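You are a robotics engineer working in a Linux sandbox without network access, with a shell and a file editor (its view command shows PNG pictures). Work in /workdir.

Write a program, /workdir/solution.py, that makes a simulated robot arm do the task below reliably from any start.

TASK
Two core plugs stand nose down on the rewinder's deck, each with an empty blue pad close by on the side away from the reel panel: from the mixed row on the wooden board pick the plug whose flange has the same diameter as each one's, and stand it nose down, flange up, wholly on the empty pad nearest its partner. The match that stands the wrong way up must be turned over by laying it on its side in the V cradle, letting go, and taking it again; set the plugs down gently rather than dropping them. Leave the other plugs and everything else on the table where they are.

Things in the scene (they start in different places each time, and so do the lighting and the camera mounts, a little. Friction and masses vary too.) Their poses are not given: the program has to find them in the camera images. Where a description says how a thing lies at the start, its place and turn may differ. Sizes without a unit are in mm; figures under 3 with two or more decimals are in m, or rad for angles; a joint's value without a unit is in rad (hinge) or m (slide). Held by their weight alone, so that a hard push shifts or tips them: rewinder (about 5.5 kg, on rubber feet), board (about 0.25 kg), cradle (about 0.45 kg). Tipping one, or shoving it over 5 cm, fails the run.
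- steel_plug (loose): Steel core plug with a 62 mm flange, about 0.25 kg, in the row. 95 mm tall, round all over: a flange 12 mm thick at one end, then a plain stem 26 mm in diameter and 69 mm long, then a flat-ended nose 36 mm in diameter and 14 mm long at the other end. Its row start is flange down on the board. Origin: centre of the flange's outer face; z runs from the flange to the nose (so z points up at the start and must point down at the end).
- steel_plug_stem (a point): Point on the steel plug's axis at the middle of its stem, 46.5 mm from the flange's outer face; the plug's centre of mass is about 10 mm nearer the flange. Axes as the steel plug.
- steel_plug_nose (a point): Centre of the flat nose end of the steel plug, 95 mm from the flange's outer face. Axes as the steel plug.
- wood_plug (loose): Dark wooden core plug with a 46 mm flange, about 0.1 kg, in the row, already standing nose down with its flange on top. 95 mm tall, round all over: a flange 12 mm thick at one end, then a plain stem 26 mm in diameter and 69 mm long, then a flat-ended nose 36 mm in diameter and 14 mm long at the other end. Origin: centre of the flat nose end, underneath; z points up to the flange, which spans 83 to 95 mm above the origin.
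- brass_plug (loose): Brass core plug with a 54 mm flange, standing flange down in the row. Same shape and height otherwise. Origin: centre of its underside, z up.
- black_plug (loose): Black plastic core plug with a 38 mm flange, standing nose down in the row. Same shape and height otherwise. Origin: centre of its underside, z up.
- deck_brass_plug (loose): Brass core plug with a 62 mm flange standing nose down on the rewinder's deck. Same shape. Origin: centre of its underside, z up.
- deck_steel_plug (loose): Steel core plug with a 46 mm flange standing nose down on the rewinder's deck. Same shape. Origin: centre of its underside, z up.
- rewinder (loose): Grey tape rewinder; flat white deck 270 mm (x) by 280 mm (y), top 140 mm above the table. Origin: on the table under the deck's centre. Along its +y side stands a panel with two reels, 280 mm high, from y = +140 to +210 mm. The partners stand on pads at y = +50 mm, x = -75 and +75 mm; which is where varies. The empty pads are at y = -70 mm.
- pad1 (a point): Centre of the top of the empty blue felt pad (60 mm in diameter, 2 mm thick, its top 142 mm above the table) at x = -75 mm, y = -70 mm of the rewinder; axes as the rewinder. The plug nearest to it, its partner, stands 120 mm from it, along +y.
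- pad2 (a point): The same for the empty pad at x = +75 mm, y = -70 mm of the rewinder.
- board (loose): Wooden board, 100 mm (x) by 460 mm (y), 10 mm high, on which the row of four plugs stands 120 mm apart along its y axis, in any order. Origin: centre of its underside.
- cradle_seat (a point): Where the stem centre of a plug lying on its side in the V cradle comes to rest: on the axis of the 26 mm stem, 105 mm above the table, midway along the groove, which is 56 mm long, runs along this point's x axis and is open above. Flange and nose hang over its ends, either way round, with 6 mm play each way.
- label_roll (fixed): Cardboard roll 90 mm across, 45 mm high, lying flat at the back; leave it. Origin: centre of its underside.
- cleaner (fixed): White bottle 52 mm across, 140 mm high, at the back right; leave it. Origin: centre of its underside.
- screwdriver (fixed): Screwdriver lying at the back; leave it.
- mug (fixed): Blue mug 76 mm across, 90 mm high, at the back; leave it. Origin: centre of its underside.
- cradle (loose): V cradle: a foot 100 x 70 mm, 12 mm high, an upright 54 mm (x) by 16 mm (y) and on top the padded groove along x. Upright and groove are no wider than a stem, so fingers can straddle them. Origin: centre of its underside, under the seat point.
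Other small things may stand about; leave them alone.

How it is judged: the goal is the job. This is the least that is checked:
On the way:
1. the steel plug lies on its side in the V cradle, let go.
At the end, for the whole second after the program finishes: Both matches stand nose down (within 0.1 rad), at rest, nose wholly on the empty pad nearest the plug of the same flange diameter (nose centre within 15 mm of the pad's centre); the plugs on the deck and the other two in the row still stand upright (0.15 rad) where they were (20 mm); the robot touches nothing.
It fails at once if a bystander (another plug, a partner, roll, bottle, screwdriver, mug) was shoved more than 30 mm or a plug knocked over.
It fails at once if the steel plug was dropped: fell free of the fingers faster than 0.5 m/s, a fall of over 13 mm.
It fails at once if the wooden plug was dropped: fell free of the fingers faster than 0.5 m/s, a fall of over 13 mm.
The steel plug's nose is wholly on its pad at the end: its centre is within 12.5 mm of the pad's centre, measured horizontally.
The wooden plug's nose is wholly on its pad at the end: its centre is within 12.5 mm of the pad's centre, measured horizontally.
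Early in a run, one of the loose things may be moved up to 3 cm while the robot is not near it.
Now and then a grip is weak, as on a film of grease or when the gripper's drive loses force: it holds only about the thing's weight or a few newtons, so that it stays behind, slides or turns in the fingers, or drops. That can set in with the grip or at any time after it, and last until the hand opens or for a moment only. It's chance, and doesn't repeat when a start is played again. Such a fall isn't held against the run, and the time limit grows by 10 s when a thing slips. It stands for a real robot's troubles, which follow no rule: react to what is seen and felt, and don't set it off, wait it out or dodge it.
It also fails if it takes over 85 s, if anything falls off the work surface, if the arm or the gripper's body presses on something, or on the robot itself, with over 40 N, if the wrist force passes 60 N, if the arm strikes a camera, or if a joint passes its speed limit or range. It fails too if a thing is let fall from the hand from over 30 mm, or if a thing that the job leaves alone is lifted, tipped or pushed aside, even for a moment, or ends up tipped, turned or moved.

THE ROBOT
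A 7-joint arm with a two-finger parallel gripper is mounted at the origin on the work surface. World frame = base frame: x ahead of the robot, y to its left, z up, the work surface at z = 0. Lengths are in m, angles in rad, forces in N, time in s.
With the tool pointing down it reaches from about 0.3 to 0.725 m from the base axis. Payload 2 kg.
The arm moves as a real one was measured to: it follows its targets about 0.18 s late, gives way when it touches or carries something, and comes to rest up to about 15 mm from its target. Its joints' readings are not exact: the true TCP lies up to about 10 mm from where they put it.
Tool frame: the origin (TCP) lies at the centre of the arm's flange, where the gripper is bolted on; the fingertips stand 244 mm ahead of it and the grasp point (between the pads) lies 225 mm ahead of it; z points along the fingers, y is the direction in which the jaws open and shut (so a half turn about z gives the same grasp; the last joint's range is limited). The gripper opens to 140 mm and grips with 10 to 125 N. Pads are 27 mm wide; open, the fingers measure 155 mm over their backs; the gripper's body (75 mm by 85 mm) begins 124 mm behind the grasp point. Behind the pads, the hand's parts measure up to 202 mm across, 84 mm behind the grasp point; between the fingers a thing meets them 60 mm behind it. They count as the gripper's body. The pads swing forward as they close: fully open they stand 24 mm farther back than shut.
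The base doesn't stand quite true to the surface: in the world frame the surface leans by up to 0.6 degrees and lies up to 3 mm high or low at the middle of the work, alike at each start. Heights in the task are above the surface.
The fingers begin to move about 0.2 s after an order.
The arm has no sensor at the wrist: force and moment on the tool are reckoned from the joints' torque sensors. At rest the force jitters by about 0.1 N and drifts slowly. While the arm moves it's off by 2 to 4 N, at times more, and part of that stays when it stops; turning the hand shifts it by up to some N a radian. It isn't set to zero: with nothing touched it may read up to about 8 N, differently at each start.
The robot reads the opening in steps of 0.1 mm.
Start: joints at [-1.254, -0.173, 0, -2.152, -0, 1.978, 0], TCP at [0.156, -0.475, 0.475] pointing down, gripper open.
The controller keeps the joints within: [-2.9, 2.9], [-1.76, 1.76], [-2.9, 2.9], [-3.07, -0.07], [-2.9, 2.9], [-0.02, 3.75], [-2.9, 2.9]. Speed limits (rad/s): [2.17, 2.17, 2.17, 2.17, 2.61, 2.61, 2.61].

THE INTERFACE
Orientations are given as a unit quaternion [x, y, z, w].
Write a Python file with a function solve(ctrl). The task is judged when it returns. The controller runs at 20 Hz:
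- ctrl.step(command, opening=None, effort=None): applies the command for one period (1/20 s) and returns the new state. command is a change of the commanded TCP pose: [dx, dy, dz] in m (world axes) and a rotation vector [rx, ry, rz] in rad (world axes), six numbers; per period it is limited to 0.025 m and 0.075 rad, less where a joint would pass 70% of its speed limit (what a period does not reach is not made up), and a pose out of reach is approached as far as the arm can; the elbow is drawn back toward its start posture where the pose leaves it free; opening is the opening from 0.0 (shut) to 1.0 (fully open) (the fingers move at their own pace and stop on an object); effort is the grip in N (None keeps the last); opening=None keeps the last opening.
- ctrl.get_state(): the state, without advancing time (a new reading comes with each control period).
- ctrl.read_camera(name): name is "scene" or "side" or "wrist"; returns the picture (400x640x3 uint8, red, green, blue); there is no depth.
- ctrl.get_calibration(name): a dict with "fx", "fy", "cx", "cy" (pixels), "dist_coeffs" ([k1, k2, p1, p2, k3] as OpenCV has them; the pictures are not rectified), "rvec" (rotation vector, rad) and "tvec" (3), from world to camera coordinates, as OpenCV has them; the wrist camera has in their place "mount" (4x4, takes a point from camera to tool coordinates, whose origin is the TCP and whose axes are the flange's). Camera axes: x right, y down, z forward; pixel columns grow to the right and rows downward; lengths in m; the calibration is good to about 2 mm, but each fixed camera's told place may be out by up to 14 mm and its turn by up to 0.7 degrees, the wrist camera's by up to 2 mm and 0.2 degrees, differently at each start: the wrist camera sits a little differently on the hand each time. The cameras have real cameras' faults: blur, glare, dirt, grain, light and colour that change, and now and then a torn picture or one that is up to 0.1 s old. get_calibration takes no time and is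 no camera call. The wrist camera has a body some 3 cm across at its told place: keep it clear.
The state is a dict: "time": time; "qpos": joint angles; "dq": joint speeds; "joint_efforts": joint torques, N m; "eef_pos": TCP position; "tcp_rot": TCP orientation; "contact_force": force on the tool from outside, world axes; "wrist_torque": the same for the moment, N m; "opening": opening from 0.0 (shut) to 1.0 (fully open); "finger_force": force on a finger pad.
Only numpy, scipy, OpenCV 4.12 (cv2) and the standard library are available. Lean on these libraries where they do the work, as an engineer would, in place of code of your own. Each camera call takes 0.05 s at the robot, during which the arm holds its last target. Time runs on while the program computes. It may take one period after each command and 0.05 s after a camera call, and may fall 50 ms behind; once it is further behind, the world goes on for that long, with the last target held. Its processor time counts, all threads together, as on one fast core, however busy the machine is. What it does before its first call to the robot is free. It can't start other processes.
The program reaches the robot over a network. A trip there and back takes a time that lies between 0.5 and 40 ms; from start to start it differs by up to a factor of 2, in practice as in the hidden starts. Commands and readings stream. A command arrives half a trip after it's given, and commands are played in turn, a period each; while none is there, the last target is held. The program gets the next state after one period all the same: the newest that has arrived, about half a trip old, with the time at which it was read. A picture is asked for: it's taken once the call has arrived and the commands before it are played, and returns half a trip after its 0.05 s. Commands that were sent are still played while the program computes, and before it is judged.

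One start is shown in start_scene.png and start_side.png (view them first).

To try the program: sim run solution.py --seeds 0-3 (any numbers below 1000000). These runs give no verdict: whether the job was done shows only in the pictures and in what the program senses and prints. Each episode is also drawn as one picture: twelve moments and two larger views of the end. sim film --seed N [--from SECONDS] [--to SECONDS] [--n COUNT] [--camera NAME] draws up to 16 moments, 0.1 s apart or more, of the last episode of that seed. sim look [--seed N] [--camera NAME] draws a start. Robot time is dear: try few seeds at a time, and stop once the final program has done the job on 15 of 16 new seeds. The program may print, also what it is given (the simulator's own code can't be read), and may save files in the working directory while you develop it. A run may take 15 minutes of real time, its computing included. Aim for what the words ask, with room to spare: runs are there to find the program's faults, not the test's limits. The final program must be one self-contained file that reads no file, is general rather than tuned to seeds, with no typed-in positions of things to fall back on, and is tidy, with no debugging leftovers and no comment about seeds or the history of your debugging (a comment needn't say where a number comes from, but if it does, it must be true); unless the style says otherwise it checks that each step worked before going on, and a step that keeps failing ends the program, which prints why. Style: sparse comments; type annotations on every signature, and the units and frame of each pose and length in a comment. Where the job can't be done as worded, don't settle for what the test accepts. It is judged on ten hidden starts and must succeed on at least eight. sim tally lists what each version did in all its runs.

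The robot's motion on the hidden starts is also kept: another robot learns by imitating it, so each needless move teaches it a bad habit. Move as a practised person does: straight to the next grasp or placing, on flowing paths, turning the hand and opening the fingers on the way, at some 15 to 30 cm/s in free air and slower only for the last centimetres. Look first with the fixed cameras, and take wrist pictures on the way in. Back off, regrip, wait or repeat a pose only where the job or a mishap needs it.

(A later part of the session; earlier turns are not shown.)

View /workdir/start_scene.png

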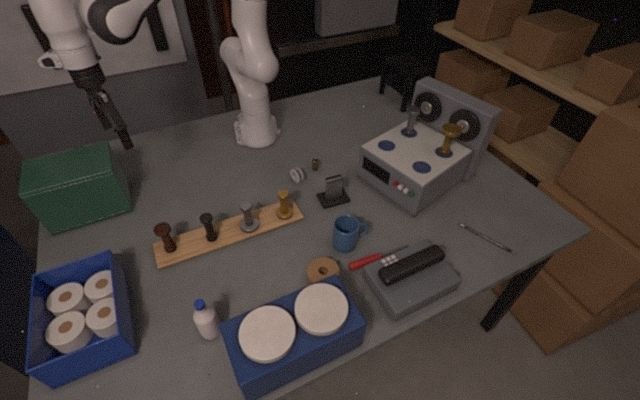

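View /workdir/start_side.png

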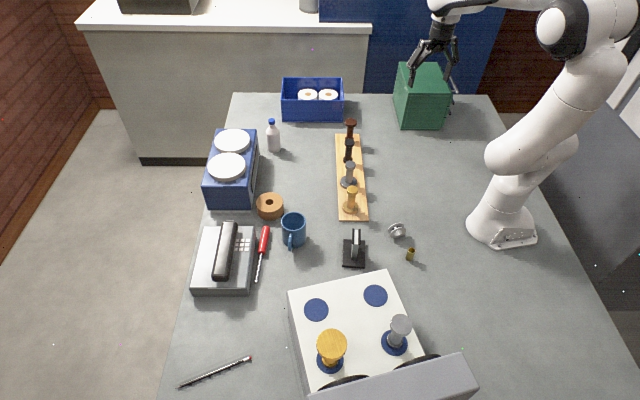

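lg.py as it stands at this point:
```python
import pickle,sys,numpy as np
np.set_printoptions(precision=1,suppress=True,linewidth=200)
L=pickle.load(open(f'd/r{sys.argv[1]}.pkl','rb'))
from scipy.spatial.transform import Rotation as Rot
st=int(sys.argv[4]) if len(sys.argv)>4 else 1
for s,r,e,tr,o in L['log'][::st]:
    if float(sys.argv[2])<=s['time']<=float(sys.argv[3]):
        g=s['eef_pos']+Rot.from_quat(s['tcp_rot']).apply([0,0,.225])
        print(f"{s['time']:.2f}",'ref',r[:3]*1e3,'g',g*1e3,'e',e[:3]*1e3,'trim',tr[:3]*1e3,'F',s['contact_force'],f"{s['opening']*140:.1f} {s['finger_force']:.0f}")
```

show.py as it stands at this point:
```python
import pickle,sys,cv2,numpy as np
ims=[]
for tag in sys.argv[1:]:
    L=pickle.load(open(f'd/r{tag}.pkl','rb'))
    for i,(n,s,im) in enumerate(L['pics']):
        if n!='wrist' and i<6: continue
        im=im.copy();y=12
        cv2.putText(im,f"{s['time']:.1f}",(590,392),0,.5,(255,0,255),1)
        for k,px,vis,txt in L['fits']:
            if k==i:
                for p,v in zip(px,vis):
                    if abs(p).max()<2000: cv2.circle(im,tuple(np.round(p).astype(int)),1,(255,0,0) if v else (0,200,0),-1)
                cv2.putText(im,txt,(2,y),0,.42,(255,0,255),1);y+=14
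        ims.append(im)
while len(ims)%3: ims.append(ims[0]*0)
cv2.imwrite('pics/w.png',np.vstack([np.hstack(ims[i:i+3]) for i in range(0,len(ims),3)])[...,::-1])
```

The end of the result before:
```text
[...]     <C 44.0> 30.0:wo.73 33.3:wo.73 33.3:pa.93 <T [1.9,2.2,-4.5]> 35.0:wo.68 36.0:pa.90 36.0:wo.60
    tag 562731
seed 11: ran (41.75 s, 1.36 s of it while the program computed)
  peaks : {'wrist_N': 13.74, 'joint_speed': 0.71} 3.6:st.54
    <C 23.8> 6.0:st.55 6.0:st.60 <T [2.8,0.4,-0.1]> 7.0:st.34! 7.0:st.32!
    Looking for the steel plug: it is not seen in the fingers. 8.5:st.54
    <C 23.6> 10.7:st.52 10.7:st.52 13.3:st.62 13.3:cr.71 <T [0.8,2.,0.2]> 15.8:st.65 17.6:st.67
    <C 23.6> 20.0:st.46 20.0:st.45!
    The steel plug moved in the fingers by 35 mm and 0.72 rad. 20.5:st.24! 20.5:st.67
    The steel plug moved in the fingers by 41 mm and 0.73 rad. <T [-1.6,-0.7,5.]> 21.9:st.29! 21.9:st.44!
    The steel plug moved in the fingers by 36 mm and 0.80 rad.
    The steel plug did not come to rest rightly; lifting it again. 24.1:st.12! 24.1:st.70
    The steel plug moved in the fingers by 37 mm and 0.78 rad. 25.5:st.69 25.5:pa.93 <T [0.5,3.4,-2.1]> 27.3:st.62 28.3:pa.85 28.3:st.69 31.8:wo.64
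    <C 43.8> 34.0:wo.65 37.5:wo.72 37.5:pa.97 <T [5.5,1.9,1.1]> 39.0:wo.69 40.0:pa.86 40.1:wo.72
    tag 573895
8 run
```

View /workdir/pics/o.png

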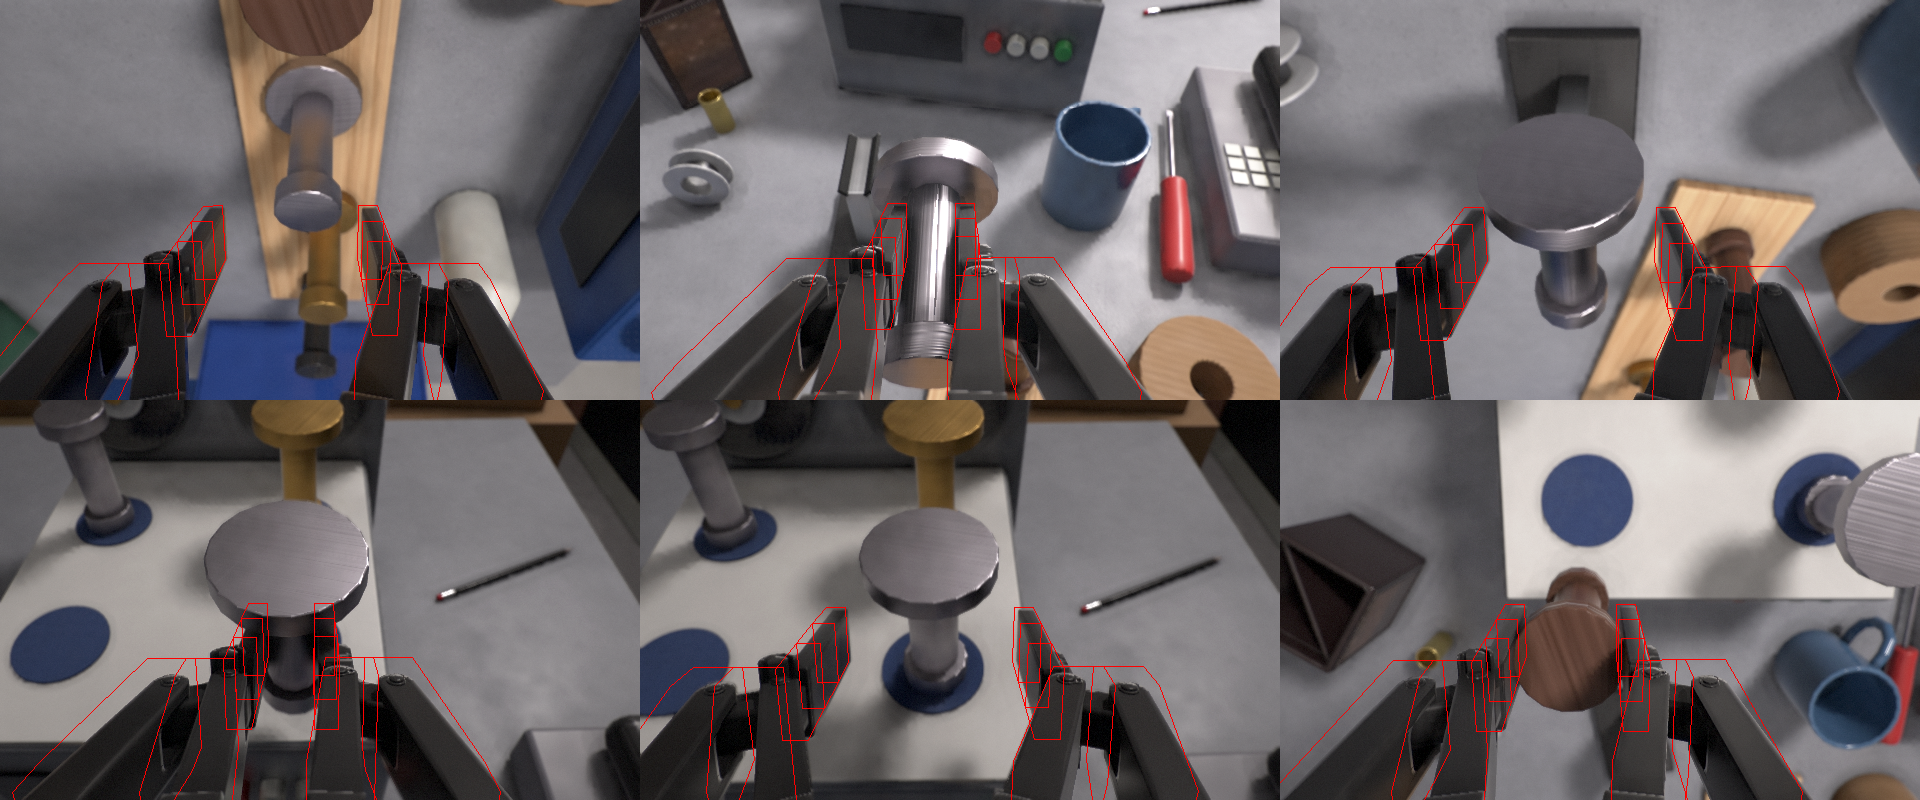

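```bash
cd /workdir; sed -i 's/    for i,(n,s,im) in enumerate(L\[.pics.\]):/    for i,(n,s,im) in enumerate(L["pics"]):\n        if not lo<=s["time"]<=hi: continue/; s/^for tag in sys.argv\[1:\]:/for arg in sys.argv[1:]:\n    tag,lo,hi=(arg+":0:99").split(":")[:3];lo,hi=float(lo),float(hi)/' show.py; python3 show.py 545696:24:52; cp pics/w.png pics/o.png; python3 show.py 573895:0:26; awk '/^seed 6/,/tag/' log1.txt | tail -28; awk '/^seed 8/,/tag/' log1.txt | sed -n 14,24p;awk '/^seed 11/,/tag/' log1.txt | head -36; python3 lg.py 545696 25.9 28.6 2
```

View /workdir/pics/o.png

View /workdir/pics/w.png

```text
    36.8 wooden sup 0.48 seen 0.51 d [ 0.1 -0.7 -0.9] [-0.2 -0.7 -0.3] at [ 55.8  -2.6 201.8] 0.03s
    36.8 wooden sup 0.48 seen 0.51 d [ 0.1 -0.7 -0.9] [-0.2 -0.7 -0.3] at [ 55.8  -2.6 201.8] 0.13s
    41.9 wooden sup 0.45 seen 0.51 d [-0.9  0.4 -0.5] [0.1 0.7 0.1] at [ 55.   -2.2 201.3] 0.02s
    41.9 wooden sup 0.45 seen 0.51 d [-0.9  0.4 -0.5] [0.1 0.7 0.1] at [ 55.   -2.2 201.3] 0.11s
    41.9 pads_o sup 0.78 seen 0.87 d [-3.  -0.3  1.5] [-0.4 -0.2 -0. ] at [480.  345.3   2. ] 0.02s
    44.3 lower_until_touch -> (np.False_, array([-30.3,  40.4,   1.1])) width 22.6 ff 59 F [-5.1  1.  -2.4] err [ 30.4 -40.4 -23.1] q [-0.1  0.3  0.2 -2.1  1.1  2.  -2.3]
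    44.3 wooden sup 0.29 seen 0.53 d [2.3 0.2 3.8] [ 0.1 -0.2  0.1] at [ 57.2  -2.  205.1] 0.03s
    44.3 wooden sup 0.36 seen 0.50 d [14.8  1.1 35.1] [  0.  -49.9   0.3] at [ 69.8  -1.1 236.4] 0.14s
    Looking for the wooden plug: it is not seen in the fingers.
    46.8 wooden sup 0.00 seen 0.00 d [  25.7 -109.4    0. ] [  0.   0. 180.] at [486.9  30.  103.8] 0.03s
    46.8 wooden sup 0.40 seen 0.62 d [-179.4   90.3    0.8] [0. 0. 0.] at [288.2 549.4 100.8] 0.12s
    46.8 wooden sup 0.40 seen 0.57 d [97.2 83.2  0.1] [-0.1 -1.1  6.4] at [611.1 542.6  28.8] 0.73s
    46.8 wooden sup 0.43 seen 1.00 d [-54.7 -15.3  -1.2] [0. 0. 0.] at [419.6 383.5 233.8] 0.10s
    46.8 wooden sup 0.44 seen 0.88 d [47.5 10.9  1.6] [ 0.8 -0.9 83.7] at [568.2 410.1 165.3] 0.39s
    49.0 wooden sup 0.00 seen 0.00 d [  25.7 -109.4    0. ] [  0.   0. 180.] at [486.9  30.  103.8] 0.03s
    49.0 wooden sup 0.33 seen 1.00 d [ 68.1 221.9 -90.2] [ -0. 180.   0.] at [358.7 491.    9.8] 0.11s
    49.0 wooden sup 0.64 seen 0.58 d [  0.4 226.5  -0.4] [-0.   2.6  5.6] at [337.4 496.   28.3] 0.61s
    49.0 wooden sup 0.39 seen 0.93 d [-61.9  19.3  -4.4] [ 0. -0.  0.] at [397.  350.5 230.6] 0.11s
    49.0 wooden sup 0.52 seen 0.53 d [64.4 77.7 -2.1] [-0.6  0.3 82.3] at [569.8 409.3 161.6] 0.44s
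    Stopped: the hand ran into something.
    tag 545696
seed 6 drawn, picture: /workdir/pics/film_31_6.png
seed 7 drawn, picture: /workdir/pics/film_31_7.png
seed 8 drawn, picture: /workdir/pics/film_31_8.png
seed 9 drawn, picture: /workdir/pics/film_31_9.png
seed 10 drawn, picture: /workdir/pics/film_31_10.png
seed 11 drawn, picture: /workdir/pics/film_31_11.png
8 run
    17.4 steel  sup 0.72 seen 0.68 d [ 0.2 -0.3 -0.3] [ 0.1  0.1 -0.1] at [-48.5  -0.6 198.9] 0.04s
    17.4 pads_o sup 0.90 seen 0.58 d [ 6.4 15.  -0.8] [-0.3 -0.1 -0. ] at [493.2 368.2  -0.8] 0.04s
    19.0 lower_until_touch -> (np.True_, array([ 2.1,  4.5, -0.7])) width 23.0 ff 60 F [-2.5  0.6  3.1] err [-2.2 -4.5 -7.5] q [ 0.5 -0.1 -0.3 -2.6  1.4  2.2  0.8]
    19.0 steel  sup 0.62 seen 0.68 d [-0.  -0.   0.1] [ 0.1 -0.1 -0.2] at [-48.6  -0.7 199. ] 0.02s
    20.1 pads_o sup 0.70 seen 0.69 d [-1.4 -5.8  4.4] [-0.   0.   0.3] at [491.8 362.4   3.6] 0.03s
    20.2 steel  sup 0.60 seen 1.00 d [ 3.5 11.1 -4.9] [-0. -0. -0.] at [415.  310.2 235.9] 0.02s
    21.9 steel  sup 0.66 seen 1.00 d [ 3.8 -1.7  2. ] [ 0. -0.  0.] at [418.7 308.6 237.9] 0.06s
    23.7 close -> None width 59.8 ff 60 F [-1.7 -0.1  0.5] err [-0.5 -1.3  1.2] q [ 0.5 -0.1  0.1 -2.1 -0.   2.   2.1]
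    24.2 steel  sup 0.70 seen 0.85 d [-0.8  0.1 -1.1] [ 0.4 -0.1  0. ] at [  0.3  -0.6 204.9] 0.04s
    25.1 steel  sup 0.72 seen 0.85 d [0.4 0.1 0.5] [ 0.1 -0.1  0. ] at [  0.7  -0.5 205.4] 0.03s
    25.1 pads_o sup 0.85 seen 0.67 d [6.4 1.9 8.6] [ 0.  -0.3 -0.1] at [499.6 370.1   7.7] 0.03s
seed 11: ran (41.75 s, 1.36 s of it while the program computed)
  peaks (forces smoothed over 0.04 s; joint_speed as a share of its limit): {'wrist_N': 13.74, 'joint_speed': 0.71}
  printed:
    3.6 steel  sup 0.54 seen 1.00 d [7.3 6.3 7.1] [-0. -0.  0.] at [ 541.5 -247.1   17.1] 0.10s
    5.3 close -> None width 23.8 ff 59 F [-2.9  3.7 -2.6] err [-0.3  0.   1. ] q [-0.4  0.4  0.3 -2.1 -1.   2.2  2.2]
    6.0 steel  sup 0.55 seen 0.63 d [-3.8 -2.1 -3.3] [0.1 0.5 0.1] at [-24.8  -2.1 258.6] 0.06s
    6.0 steel  sup 0.60 seen 0.63 d [-4.4 -2.1  2.2] [-0.1 -4.1 -0. ] at [-25.5  -2.1 264. ] 0.14s
    7.0 lower_until_touch -> (np.True_, array([ 2.8,  0.4, -0.1])) width 23.5 ff 64 F [-4.2  6.8  3.9] err [-2.5 -0.6  1.7] q [-0.2  0.4  0.  -2.1 -1.   2.2  2.3]
    7.0 steel  sup 0.34 seen 0.61 d [ 0.4  0.7 -3.3] [0.  2.6 0. ] at [-25.1  -1.4 260.7] 0.04s
    7.0 steel  sup 0.32 seen 0.37 d [41.5  0.8  1.5] [-0.3 22.9 -0.2] at [ 16.   -1.3 265.5] 0.13s
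    Looking for the steel plug: it is not seen in the fingers.
    8.5 steel  sup 0.54 seen 1.00 d [4.8 1.  0.1] [-0. -0.  0.] at [ 546.3 -246.1   17.2] 0.07s
    10.2 close -> None width 23.6 ff 59 F [-1.5  2.5 -1.5] err [-1.2 -0.5  0. ] q [-0.1  0.4 -0.1 -2.1 -0.9  2.3  2.1]
    10.7 steel  sup 0.52 seen 0.63 d [ 0.  -0.2 -3.5] [-0.2  1.2 -0.1] at [-20.   -2.3 259. ] 0.04s
    10.7 steel  sup 0.52 seen 0.63 d [ 0.  -0.2 -3.5] [-0.2  1.2 -0.1] at [-20.   -2.3 259. ] 0.14s
    13.3 steel  sup 0.62 seen 0.63 d [ 0.4 -0.2  0.1] [0.  0.1 0. ] at [-19.5  -2.6 259.1] 0.03s
    13.3 cradle sup 0.71 seen 0.99 d [-19.3  30.1  -0.5] [-0. -0.  0.] at [452.7 174.6  -0.5] 0.06s
    15.8 lower_until_touch -> (np.True_, array([0.8, 2. , 0.2])) width 23.6 ff 60 F [-5.  -2.9  2.7] err [-0.4 -1.8 -6.7] q [-0.2  0.   0.1 -2.6  1.3  2.1  0.6]
    15.8 steel  sup 0.65 seen 0.63 d [-0.5 -0.1 -0.3] [ 0.1 -0.9  0.1] at [-20.   -2.6 258.8] 0.03s
    17.6 steel  sup 0.67 seen 1.00 d [ 2.8 -2.4 -2.7] [-1.6  0.3  0.3] at [466.6 219.9 101.7] 0.06s
    19.6 close -> None width 23.6 ff 60 F [-1.5  3.3 -3.2] err [-1.2  1.2  3.7] q [ 0.4  0.3  0.2 -2.  -0.5  1.8  2.6]
    20.0 steel  sup 0.46 seen 0.72 d [ 1.8  1.1 -5.2] [ 0.  -1.2 -0.1] at [-43.5  -1.6 194.5] 0.03s
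    20.0 steel  sup 0.45 seen 0.82 d [-3.9  0.4 67.3] [ 0.2 41.5 -1.1] at [-49.2  -2.2 267. ] 0.14s
    The steel plug moved in the fingers by 35 mm and 0.72 rad.
    20.5 steel  sup 0.24 seen 0.81 d [ 1.1 -1.2  0.9] [0.  1.6 0.2] at [-48.2  -3.4 267.9] 0.03s
    20.5 steel  sup 0.67 seen 0.75 d [  5.    0.4 -73.6] [ -0.1 -41.7   0.4] at [-44.2  -1.9 193.4] 0.13s
    The steel plug moved in the fingers by 41 mm and 0.73 rad.
    21.9 lower_until_touch -> (np.True_, array([-1.6, -0.7,  5. ])) width 23.6 ff 61 F [-5.9  5.8  4.5] err [ 1.6  0.7 -6.5] q [ 0.5  0.3  0.  -2.  -0.4  1.9  2.5]
    21.9 steel  sup 0.29 seen 0.75 d [-0.9  0.   1.1] [ 0.   0.2 -0.1] at [-45.1  -1.8 194.5] 0.03s
    21.9 steel  sup 0.44 seen 0.77 d [12.7  0.1 67.5] [ 0.1 45.8 -1. ] at [-31.6  -1.8 260.9] 0.12s
    The steel plug moved in the fingers by 36 mm and 0.80 rad.
    The steel plug did not come to rest rightly; lifting it again.
    24.1 steel  sup 0.12 seen 0.69 d [2.7 2.7 2.6] [ 0.  -1.   0.1] at [-28.8   0.9 263.5] 0.04s
    24.1 steel  sup 0.70 seen 0.74 d [-13.1   0.1 -67.5] [ -0.1 -44.4   0.8] at [-44.7  -1.7 193.4] 0.15s
    The steel plug moved in the fingers by 37 mm and 0.78 rad.
    25.5 steel  sup 0.69 seen 0.74 d [ 0.2 -0.  -0.5] [-0.1 -0.5  0.2] at [-44.5  -1.8 192.9] 0.04s
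25.96 ref [ 520.2 -399.2   94.5] g [ 514.2 -408.1   90.6] e [-0.6  1.1 -0.3] trim [ 1.2  0.5 -0. ] F [-1.7  3.1  0.1] 43.8 59
26.06 ref [ 520.2 -399.2   97.6] g [ 513.8 -407.5   89.9] e [-0.2  0.6 -0.1] trim [ 1.1  0.7 -0.1] F [-1.5  3.6 -0.8] 43.8 59
26.16 ref [ 520.2 -399.2  108. ] g [ 513.8 -407.2   90.1] e [0.  0.1 0.5] trim [ 1.1  0.7 -0. ] F [-1.2  3.4 -1.7] 43.8 59
26.26 ref [ 520.2 -399.2  126.9] g [ 513.8 -406.8   93.5] e [ 0.  -0.2  0.5] trim [ 1.1  0.7 -0. ] F [-0.8  3.2 -1.6] 43.8 59
26.36 ref [ 520.2 -399.2  151.3] g [ 514.4 -406.7  103.3] e [-0.3 -0.6  1.3] trim [1.1 0.7 0. ] F [-0.1  3.3 -3. ] 43.8 59
26.63 ref [ 521.6 -398.7  122.6] g [ 516.  -407.1  148.8] e [ -0.9   0.1 -24.4] trim [ 1.   0.7 -2.4] F [-0.4  4.1  2.1] 43.8 59
26.73 ref [ 521.6 -398.7  122.6] g [ 516.1 -407.1  148.5] e [ -1.    0.  -32.4] trim [ 0.8  0.7 -8.7] F [1.1 4.2 3.7] 43.8 59
26.92 ref [ 521.6 -398.7  122.6] g [ 514.2 -406.6  116.2] e [ 0.3 -0.2 -7.1] trim [  0.8   0.7 -12.4] F [-0.7  3.  -1. ] 43.8 59
27.02 ref [ 521.5 -398.5  121.6] g [ 513.6 -406.3  102.7] e [ 1.4 -0.5 10.1] trim [  1.    0.6 -11.3] F [-1.3  2.7 -0.3] 43.8 59
27.12 ref [ 521.2 -397.8  118.8] g [ 513.7 -404.2   97.8] e [ 1.7 -1.4 19.2] trim [ 1.2  0.4 -8.6] F [-1.2  3.8 -2.2] 43.8 59
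27.22 ref [ 520.8 -396.8  114.4] g [ 514.8 -402.2   99.7] e [ 0.7 -3.7 19.8] trim [ 1.4  0.1 -6.2] F [-0.7  5.4  0.3] 43.8 59
27.32 ref [ 520.3 -395.7  109.8] g [ 515.9 -401.9  104.3] e [-0.9 -4.5 13.7] trim [ 1.3 -0.4 -4.6] F [-1.7  4.3  1.1] 43.8 59
27.42 ref [ 519.8 -394.6  105.2] g [ 516.5 -403.2  107.4] e [-2.7 -2.8  5.2] trim [ 1.1 -0.7 -4. ] F [-1.2  4.8  1.3] 43.8 59
27.52 ref [ 519.5 -393.8  101.7] g [ 514.1 -402.6  105. ] e [-3.2 -0.6 -0.8] trim [ 0.8 -0.8 -3.9] F [-0.5  2.6  3.7] 43.8 59
27.62 ref [ 519.3 -393.4  100.1] g [ 510.6 -400.9   96.8] e [-0.1 -1.3  0.2] trim [ 0.7 -0.9 -4. ] F [-0.9  3.5  0.1] 43.8 59
27.72 ref [ 519.3 -393.4   98.5] g [ 510.7 -403.2   89.8] e [0.1 0.8 3.8] trim [ 0.7 -0.9 -3.8] F [-1.3  3.  -0.1] 43.8 59
27.82 ref [ 519.3 -393.4   96.9] g [ 508.6 -403.8   85.1] e [0.6 3.4 7.1] trim [ 0.8 -0.5 -3.8] F [-1.9  2.8  4.1] 43.8 60
27.92 ref [ 519.3 -393.4   95.2] g [ 506.8 -402.9   85.1] e [2.6 3.4 7.6] trim [ 1.1  0.  -3.8] F [-1.   3.2  1.1] 43.8 59
28.02 ref [ 519.3 -393.4   92.6] g [ 506.5 -402.3   85. ] e [3.8 2.7 5.5] trim [ 1.6  0.4 -3.8] F [-0.5  4.1  1.3] 43.8 59
28.12 ref [ 519.3 -393.4   89.4] g [ 507.4 -401.9   83.7] e [3.2 2.2 4.5] trim [ 2.   0.7 -3.8] F [-1.2  2.   2.3] 43.8 59
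28.22 ref [ 519.3 -393.4   85.9] g [ 507.7 -402.1   83.1] e [2.5 2.2 3.6] trim [ 2.3  1.  -3.8] F [-0.8  3.1  4. ] 43.8 60
28.32 ref [ 519.3 -393.4   82.5] g [ 507.8 -402.2   82.9] e [2.4 2.4 0.7] trim [ 2.6  1.2 -3.8] F [-1.2  3.7  5.9] 43.8 60
28.42 ref [ 519.3 -393.4   79.1] g [ 508.4 -402.1   82.5] e [ 2.1  2.5 -2.4] trim [ 2.8  1.5 -3.8] F [-1.6  3.   5.2] 43.8 60
28.52 ref [ 519.3 -393.4   75.8] g [ 509.6 -400.9   82.3] e [ 1.1  1.9 -5.5] trim [ 3.   1.7 -3.8] F [-1.5  1.9  6.6] 43.8 60
```

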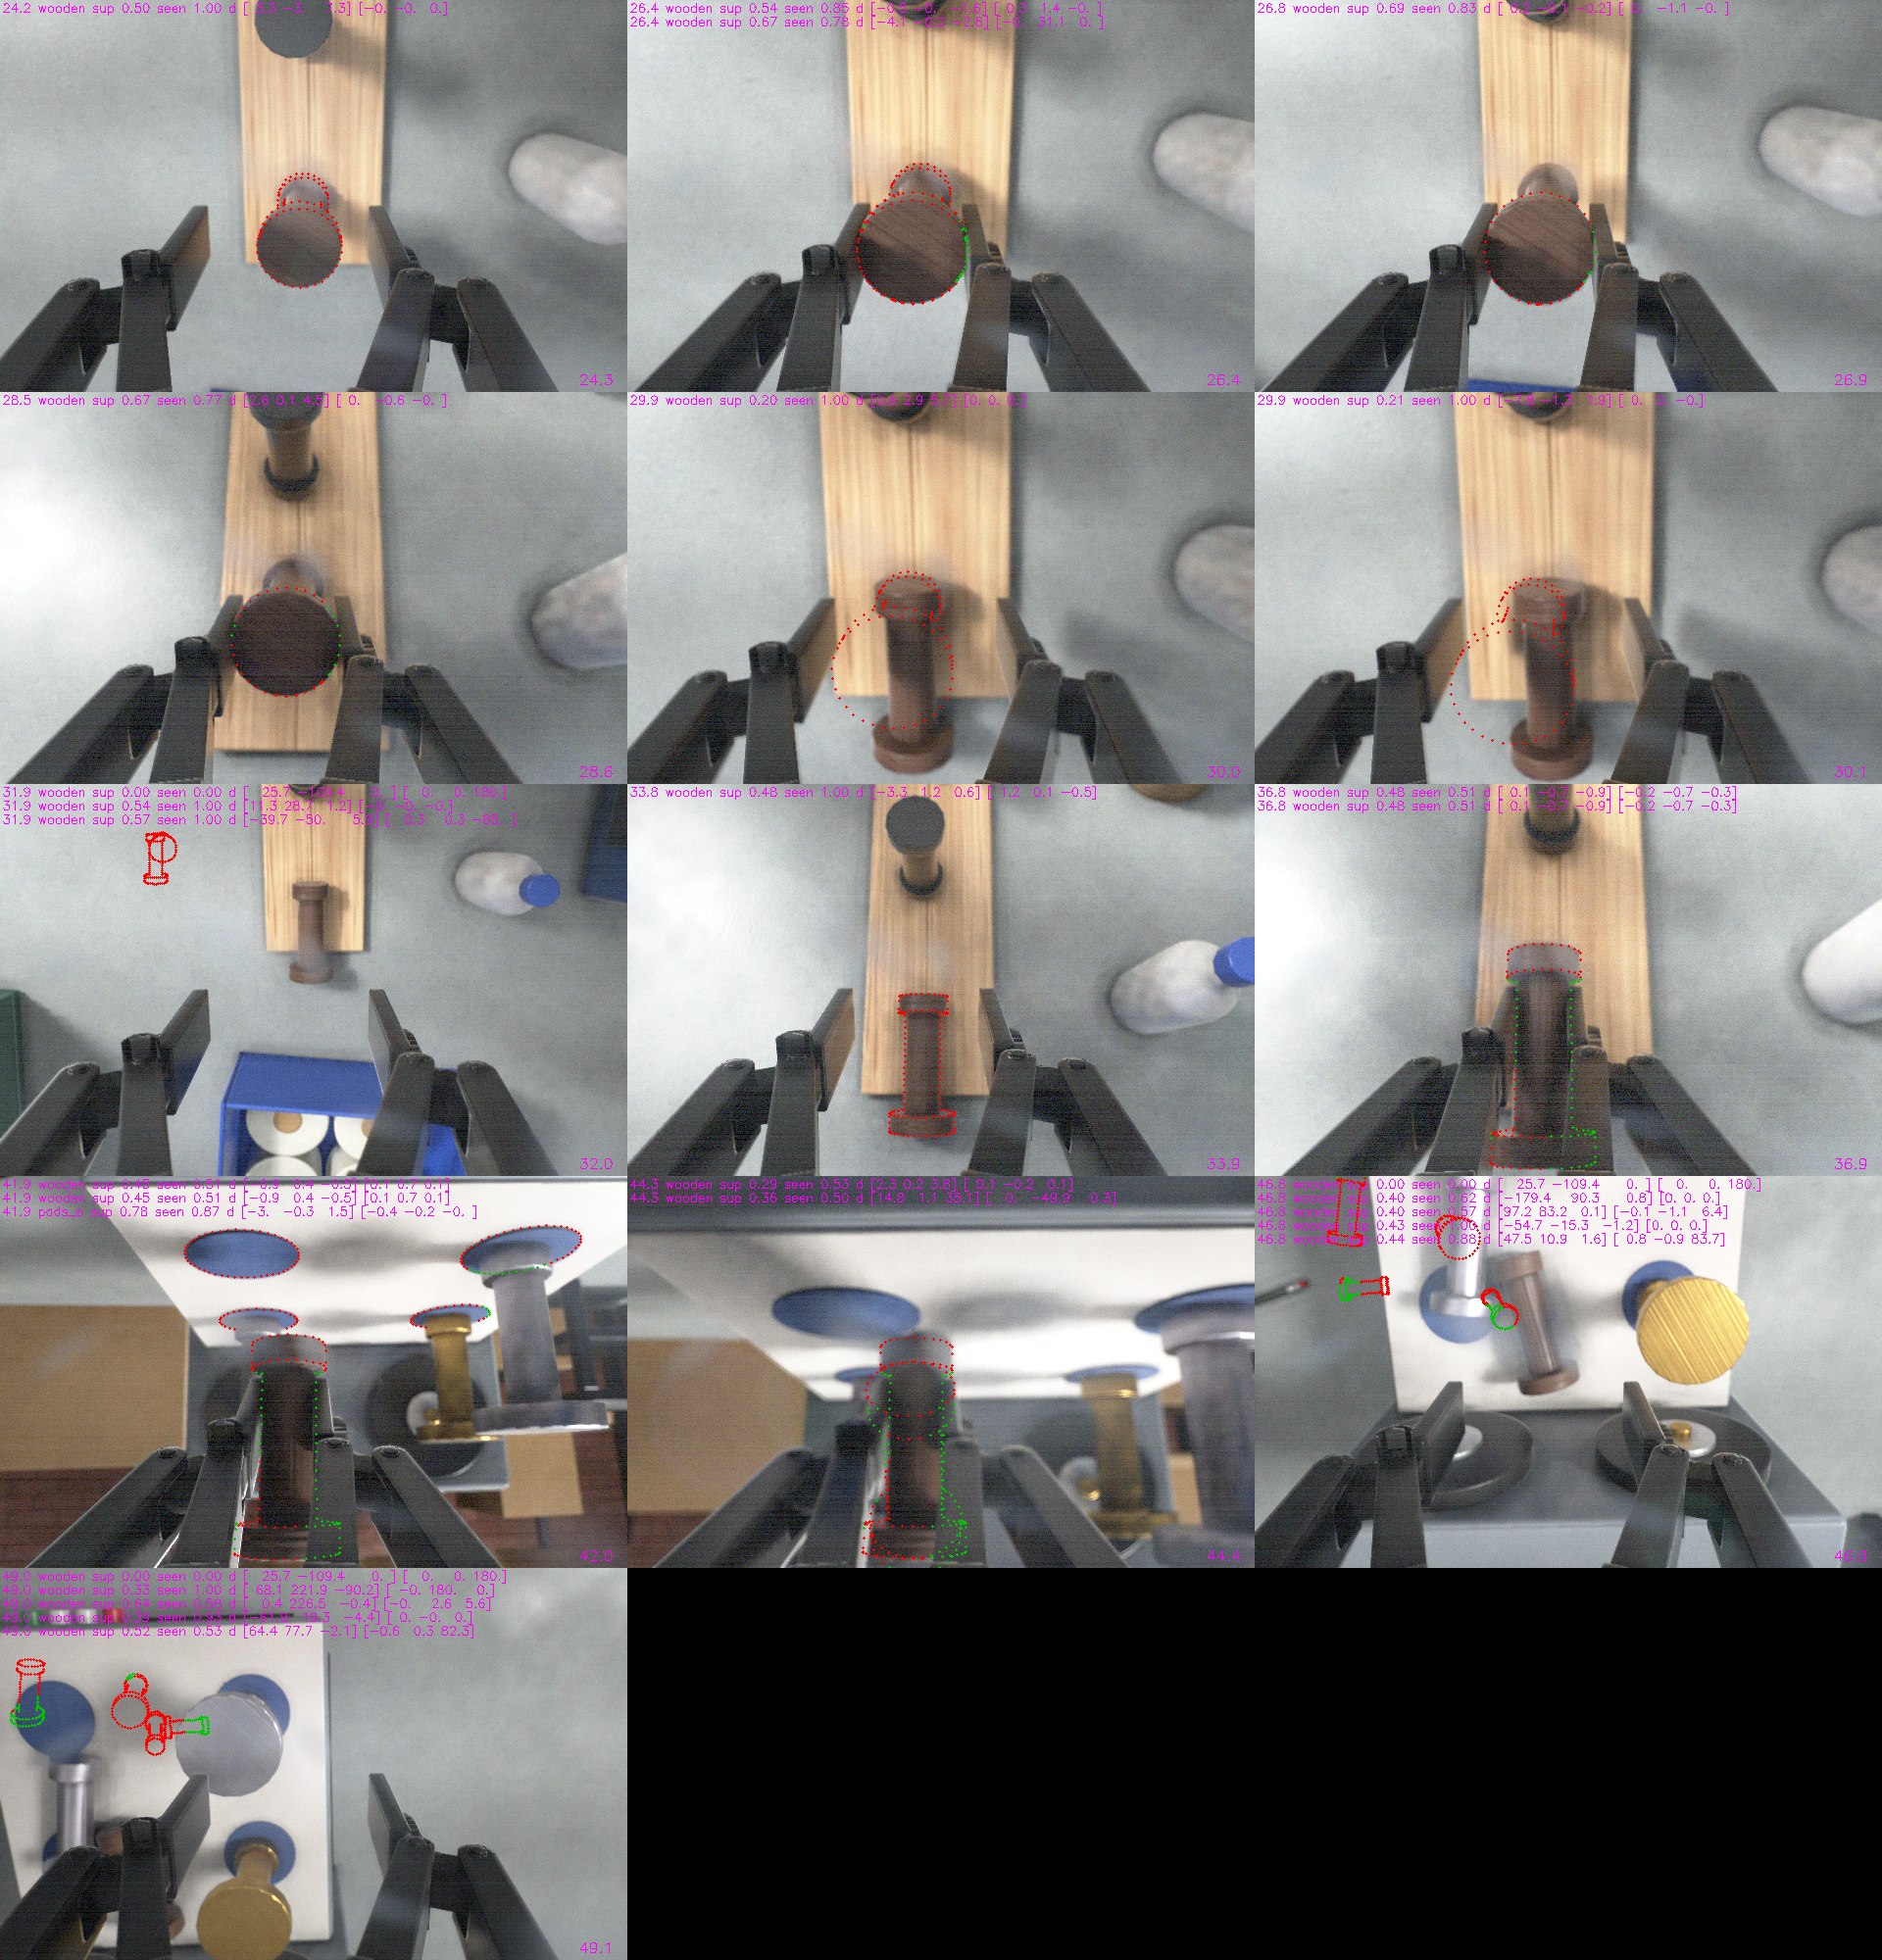

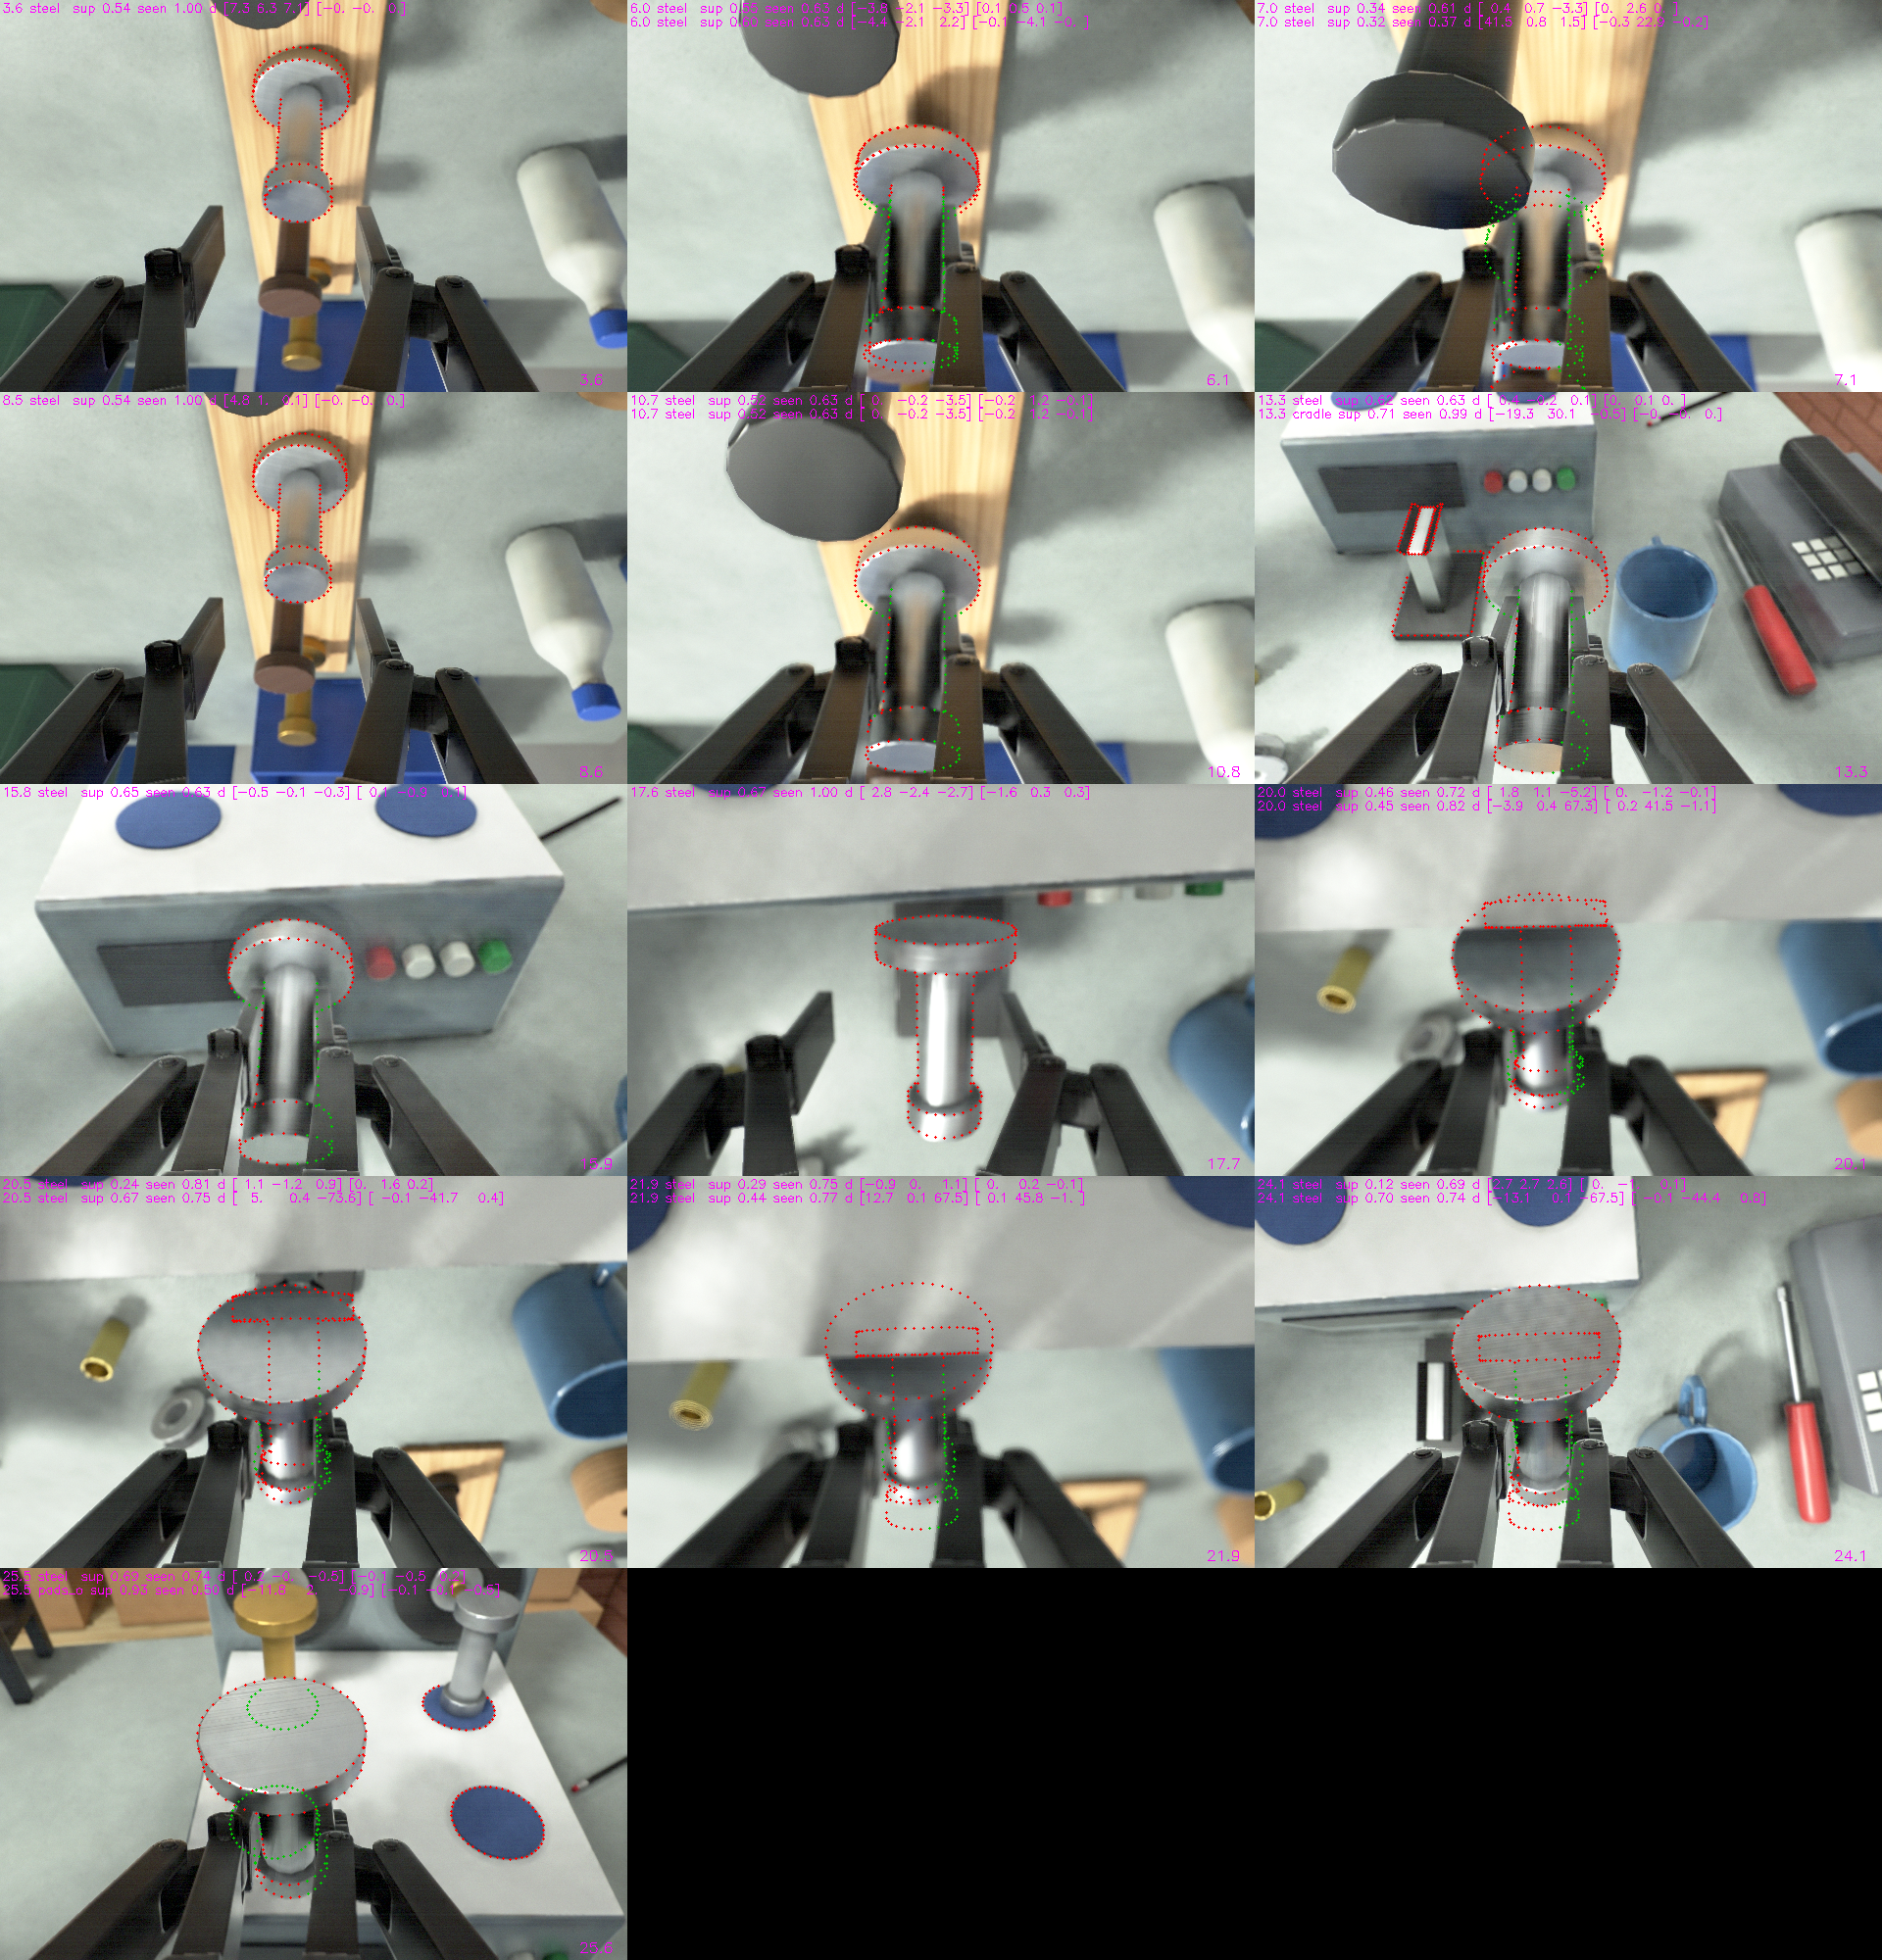

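```bash
cd /workdir; cat > sp.py <<'E'
import pickle,sys,numpy as np
np.set_printoptions(precision=1,suppress=True,linewidth=200)
lim=np.array([2.17]*4+[2.61]*3)
for tag in sys.argv[1:]:
    L=pickle.load(open(f'd/r{tag}.pkl','rb'))['log'];print(tag,end=': ');last=-9
    S=np.array([abs(x[0]['dq'])/lim for x in L]);m=S.max(1)
    for i in range(len(L)):
        if m[i]>.5 and m[i]==m[max(0,i-15):i+15].max(): print(f"t{L[i][0]['time']:.1f} j{S[i].argmax()+1} {m[i]:.2f}",end=' | ')
    Q=np.array([x[0]['qpos'] for x in L]);print('\n   trim',np.array([x[3][:3] for x in L[::100]]).ravel()*1e3,'\n   q',Q.min(0),Q.max(0))
E
python3 sp.py 559491 527897 545696 552447 562731; python3 show.py 552447:17:26
```

View /workdir/pics/w.png

```text
559491: t13.1 j7 0.68 | t17.1 j5 0.56 | 
   trim [ 0.   0.   0.   1.5 -4.8  1.3  2.1  2.2 11.2  1.  -2.  13.1  1.5  2.2  9.5  1.9  2.7  9.6] 
   q [-1.6 -0.8 -0.1 -2.8 -0.6  1.6 -0. ] [ 0.5  0.4  1.7 -1.8  1.1  2.6  2.4]
527897: t2.4 j7 0.66 | t6.6 j5 0.55 | t11.8 j7 0.71 | t16.0 j7 0.54 | 
   trim [ 0.   0.   0.   1.  -3.1  6.2  0.6  2.   5.2  5.3  2.7  6.8  2.4 -0.3  2.3  4.   0.1  3.1] 
   q [-1.3 -0.3 -0.4 -2.7 -1.1  1.7 -0. ] [ 0.4  0.3  0.8 -1.4  1.2  2.4  2.6]
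545696: t7.8 j3 0.54 | t13.3 j7 0.67 | t27.5 j4 0.56 | t29.6 j4 0.55 | t39.9 j7 0.63 | t46.0 j7 0.69 | t50.8 j7 0.62 | 
   trim [  0.    0.    0.    3.4  -3.9  -1.1   0.6   2.6   5.6   0.9  -0.8   7.3  -0.5   0.6   2.3   1.1  -0.7  -4.   -8.9   3.4  -0.5  23.7 -25.  -19.5  25.  -25.  -25.   25.  -25.  -25. ] 
   q [-1.6 -0.7 -0.3 -2.7 -0.7  1.1 -2.3] [ 0.8  1.3  1.9 -0.5  1.2  2.5  2.3]
552447: t2.4 j7 0.66 | t6.6 j5 0.53 | t12.4 j7 0.69 | t21.0 j7 0.58 | 
   trim [ 0.   0.   0.   0.4 -2.8  6.6 -1.1  1.1  3.   0.3  2.4  6.6  1.4  1.2  2.7 -0.7  1.   5.2  0.6 -0.1  1.3  1.1  0.9  3.7] 
   q [-1.3 -0.4 -0.5 -2.7 -1.2  1.4 -0. ] [ 0.6  0.4  0.7 -1.5  1.4  2.5  2.4]
562731: t3.4 j2 0.57 | t7.6 j5 0.55 | t12.6 j7 0.71 | t21.5 j5 0.63 | 
   trim [ 0.   0.   0.   0.7 -1.5  2.3  1.9  3.8  6.1  2.1 -1.2  5.   6.3  2.1  7.   3.2  0.8 -1.3  4.1  0.6  2.9] 
   q [-1.3 -0.5 -0.4 -2.6 -1.   1.7 -0. ] [ 0.5  0.3  1.3 -1.8  1.4  2.4  2.6]
```

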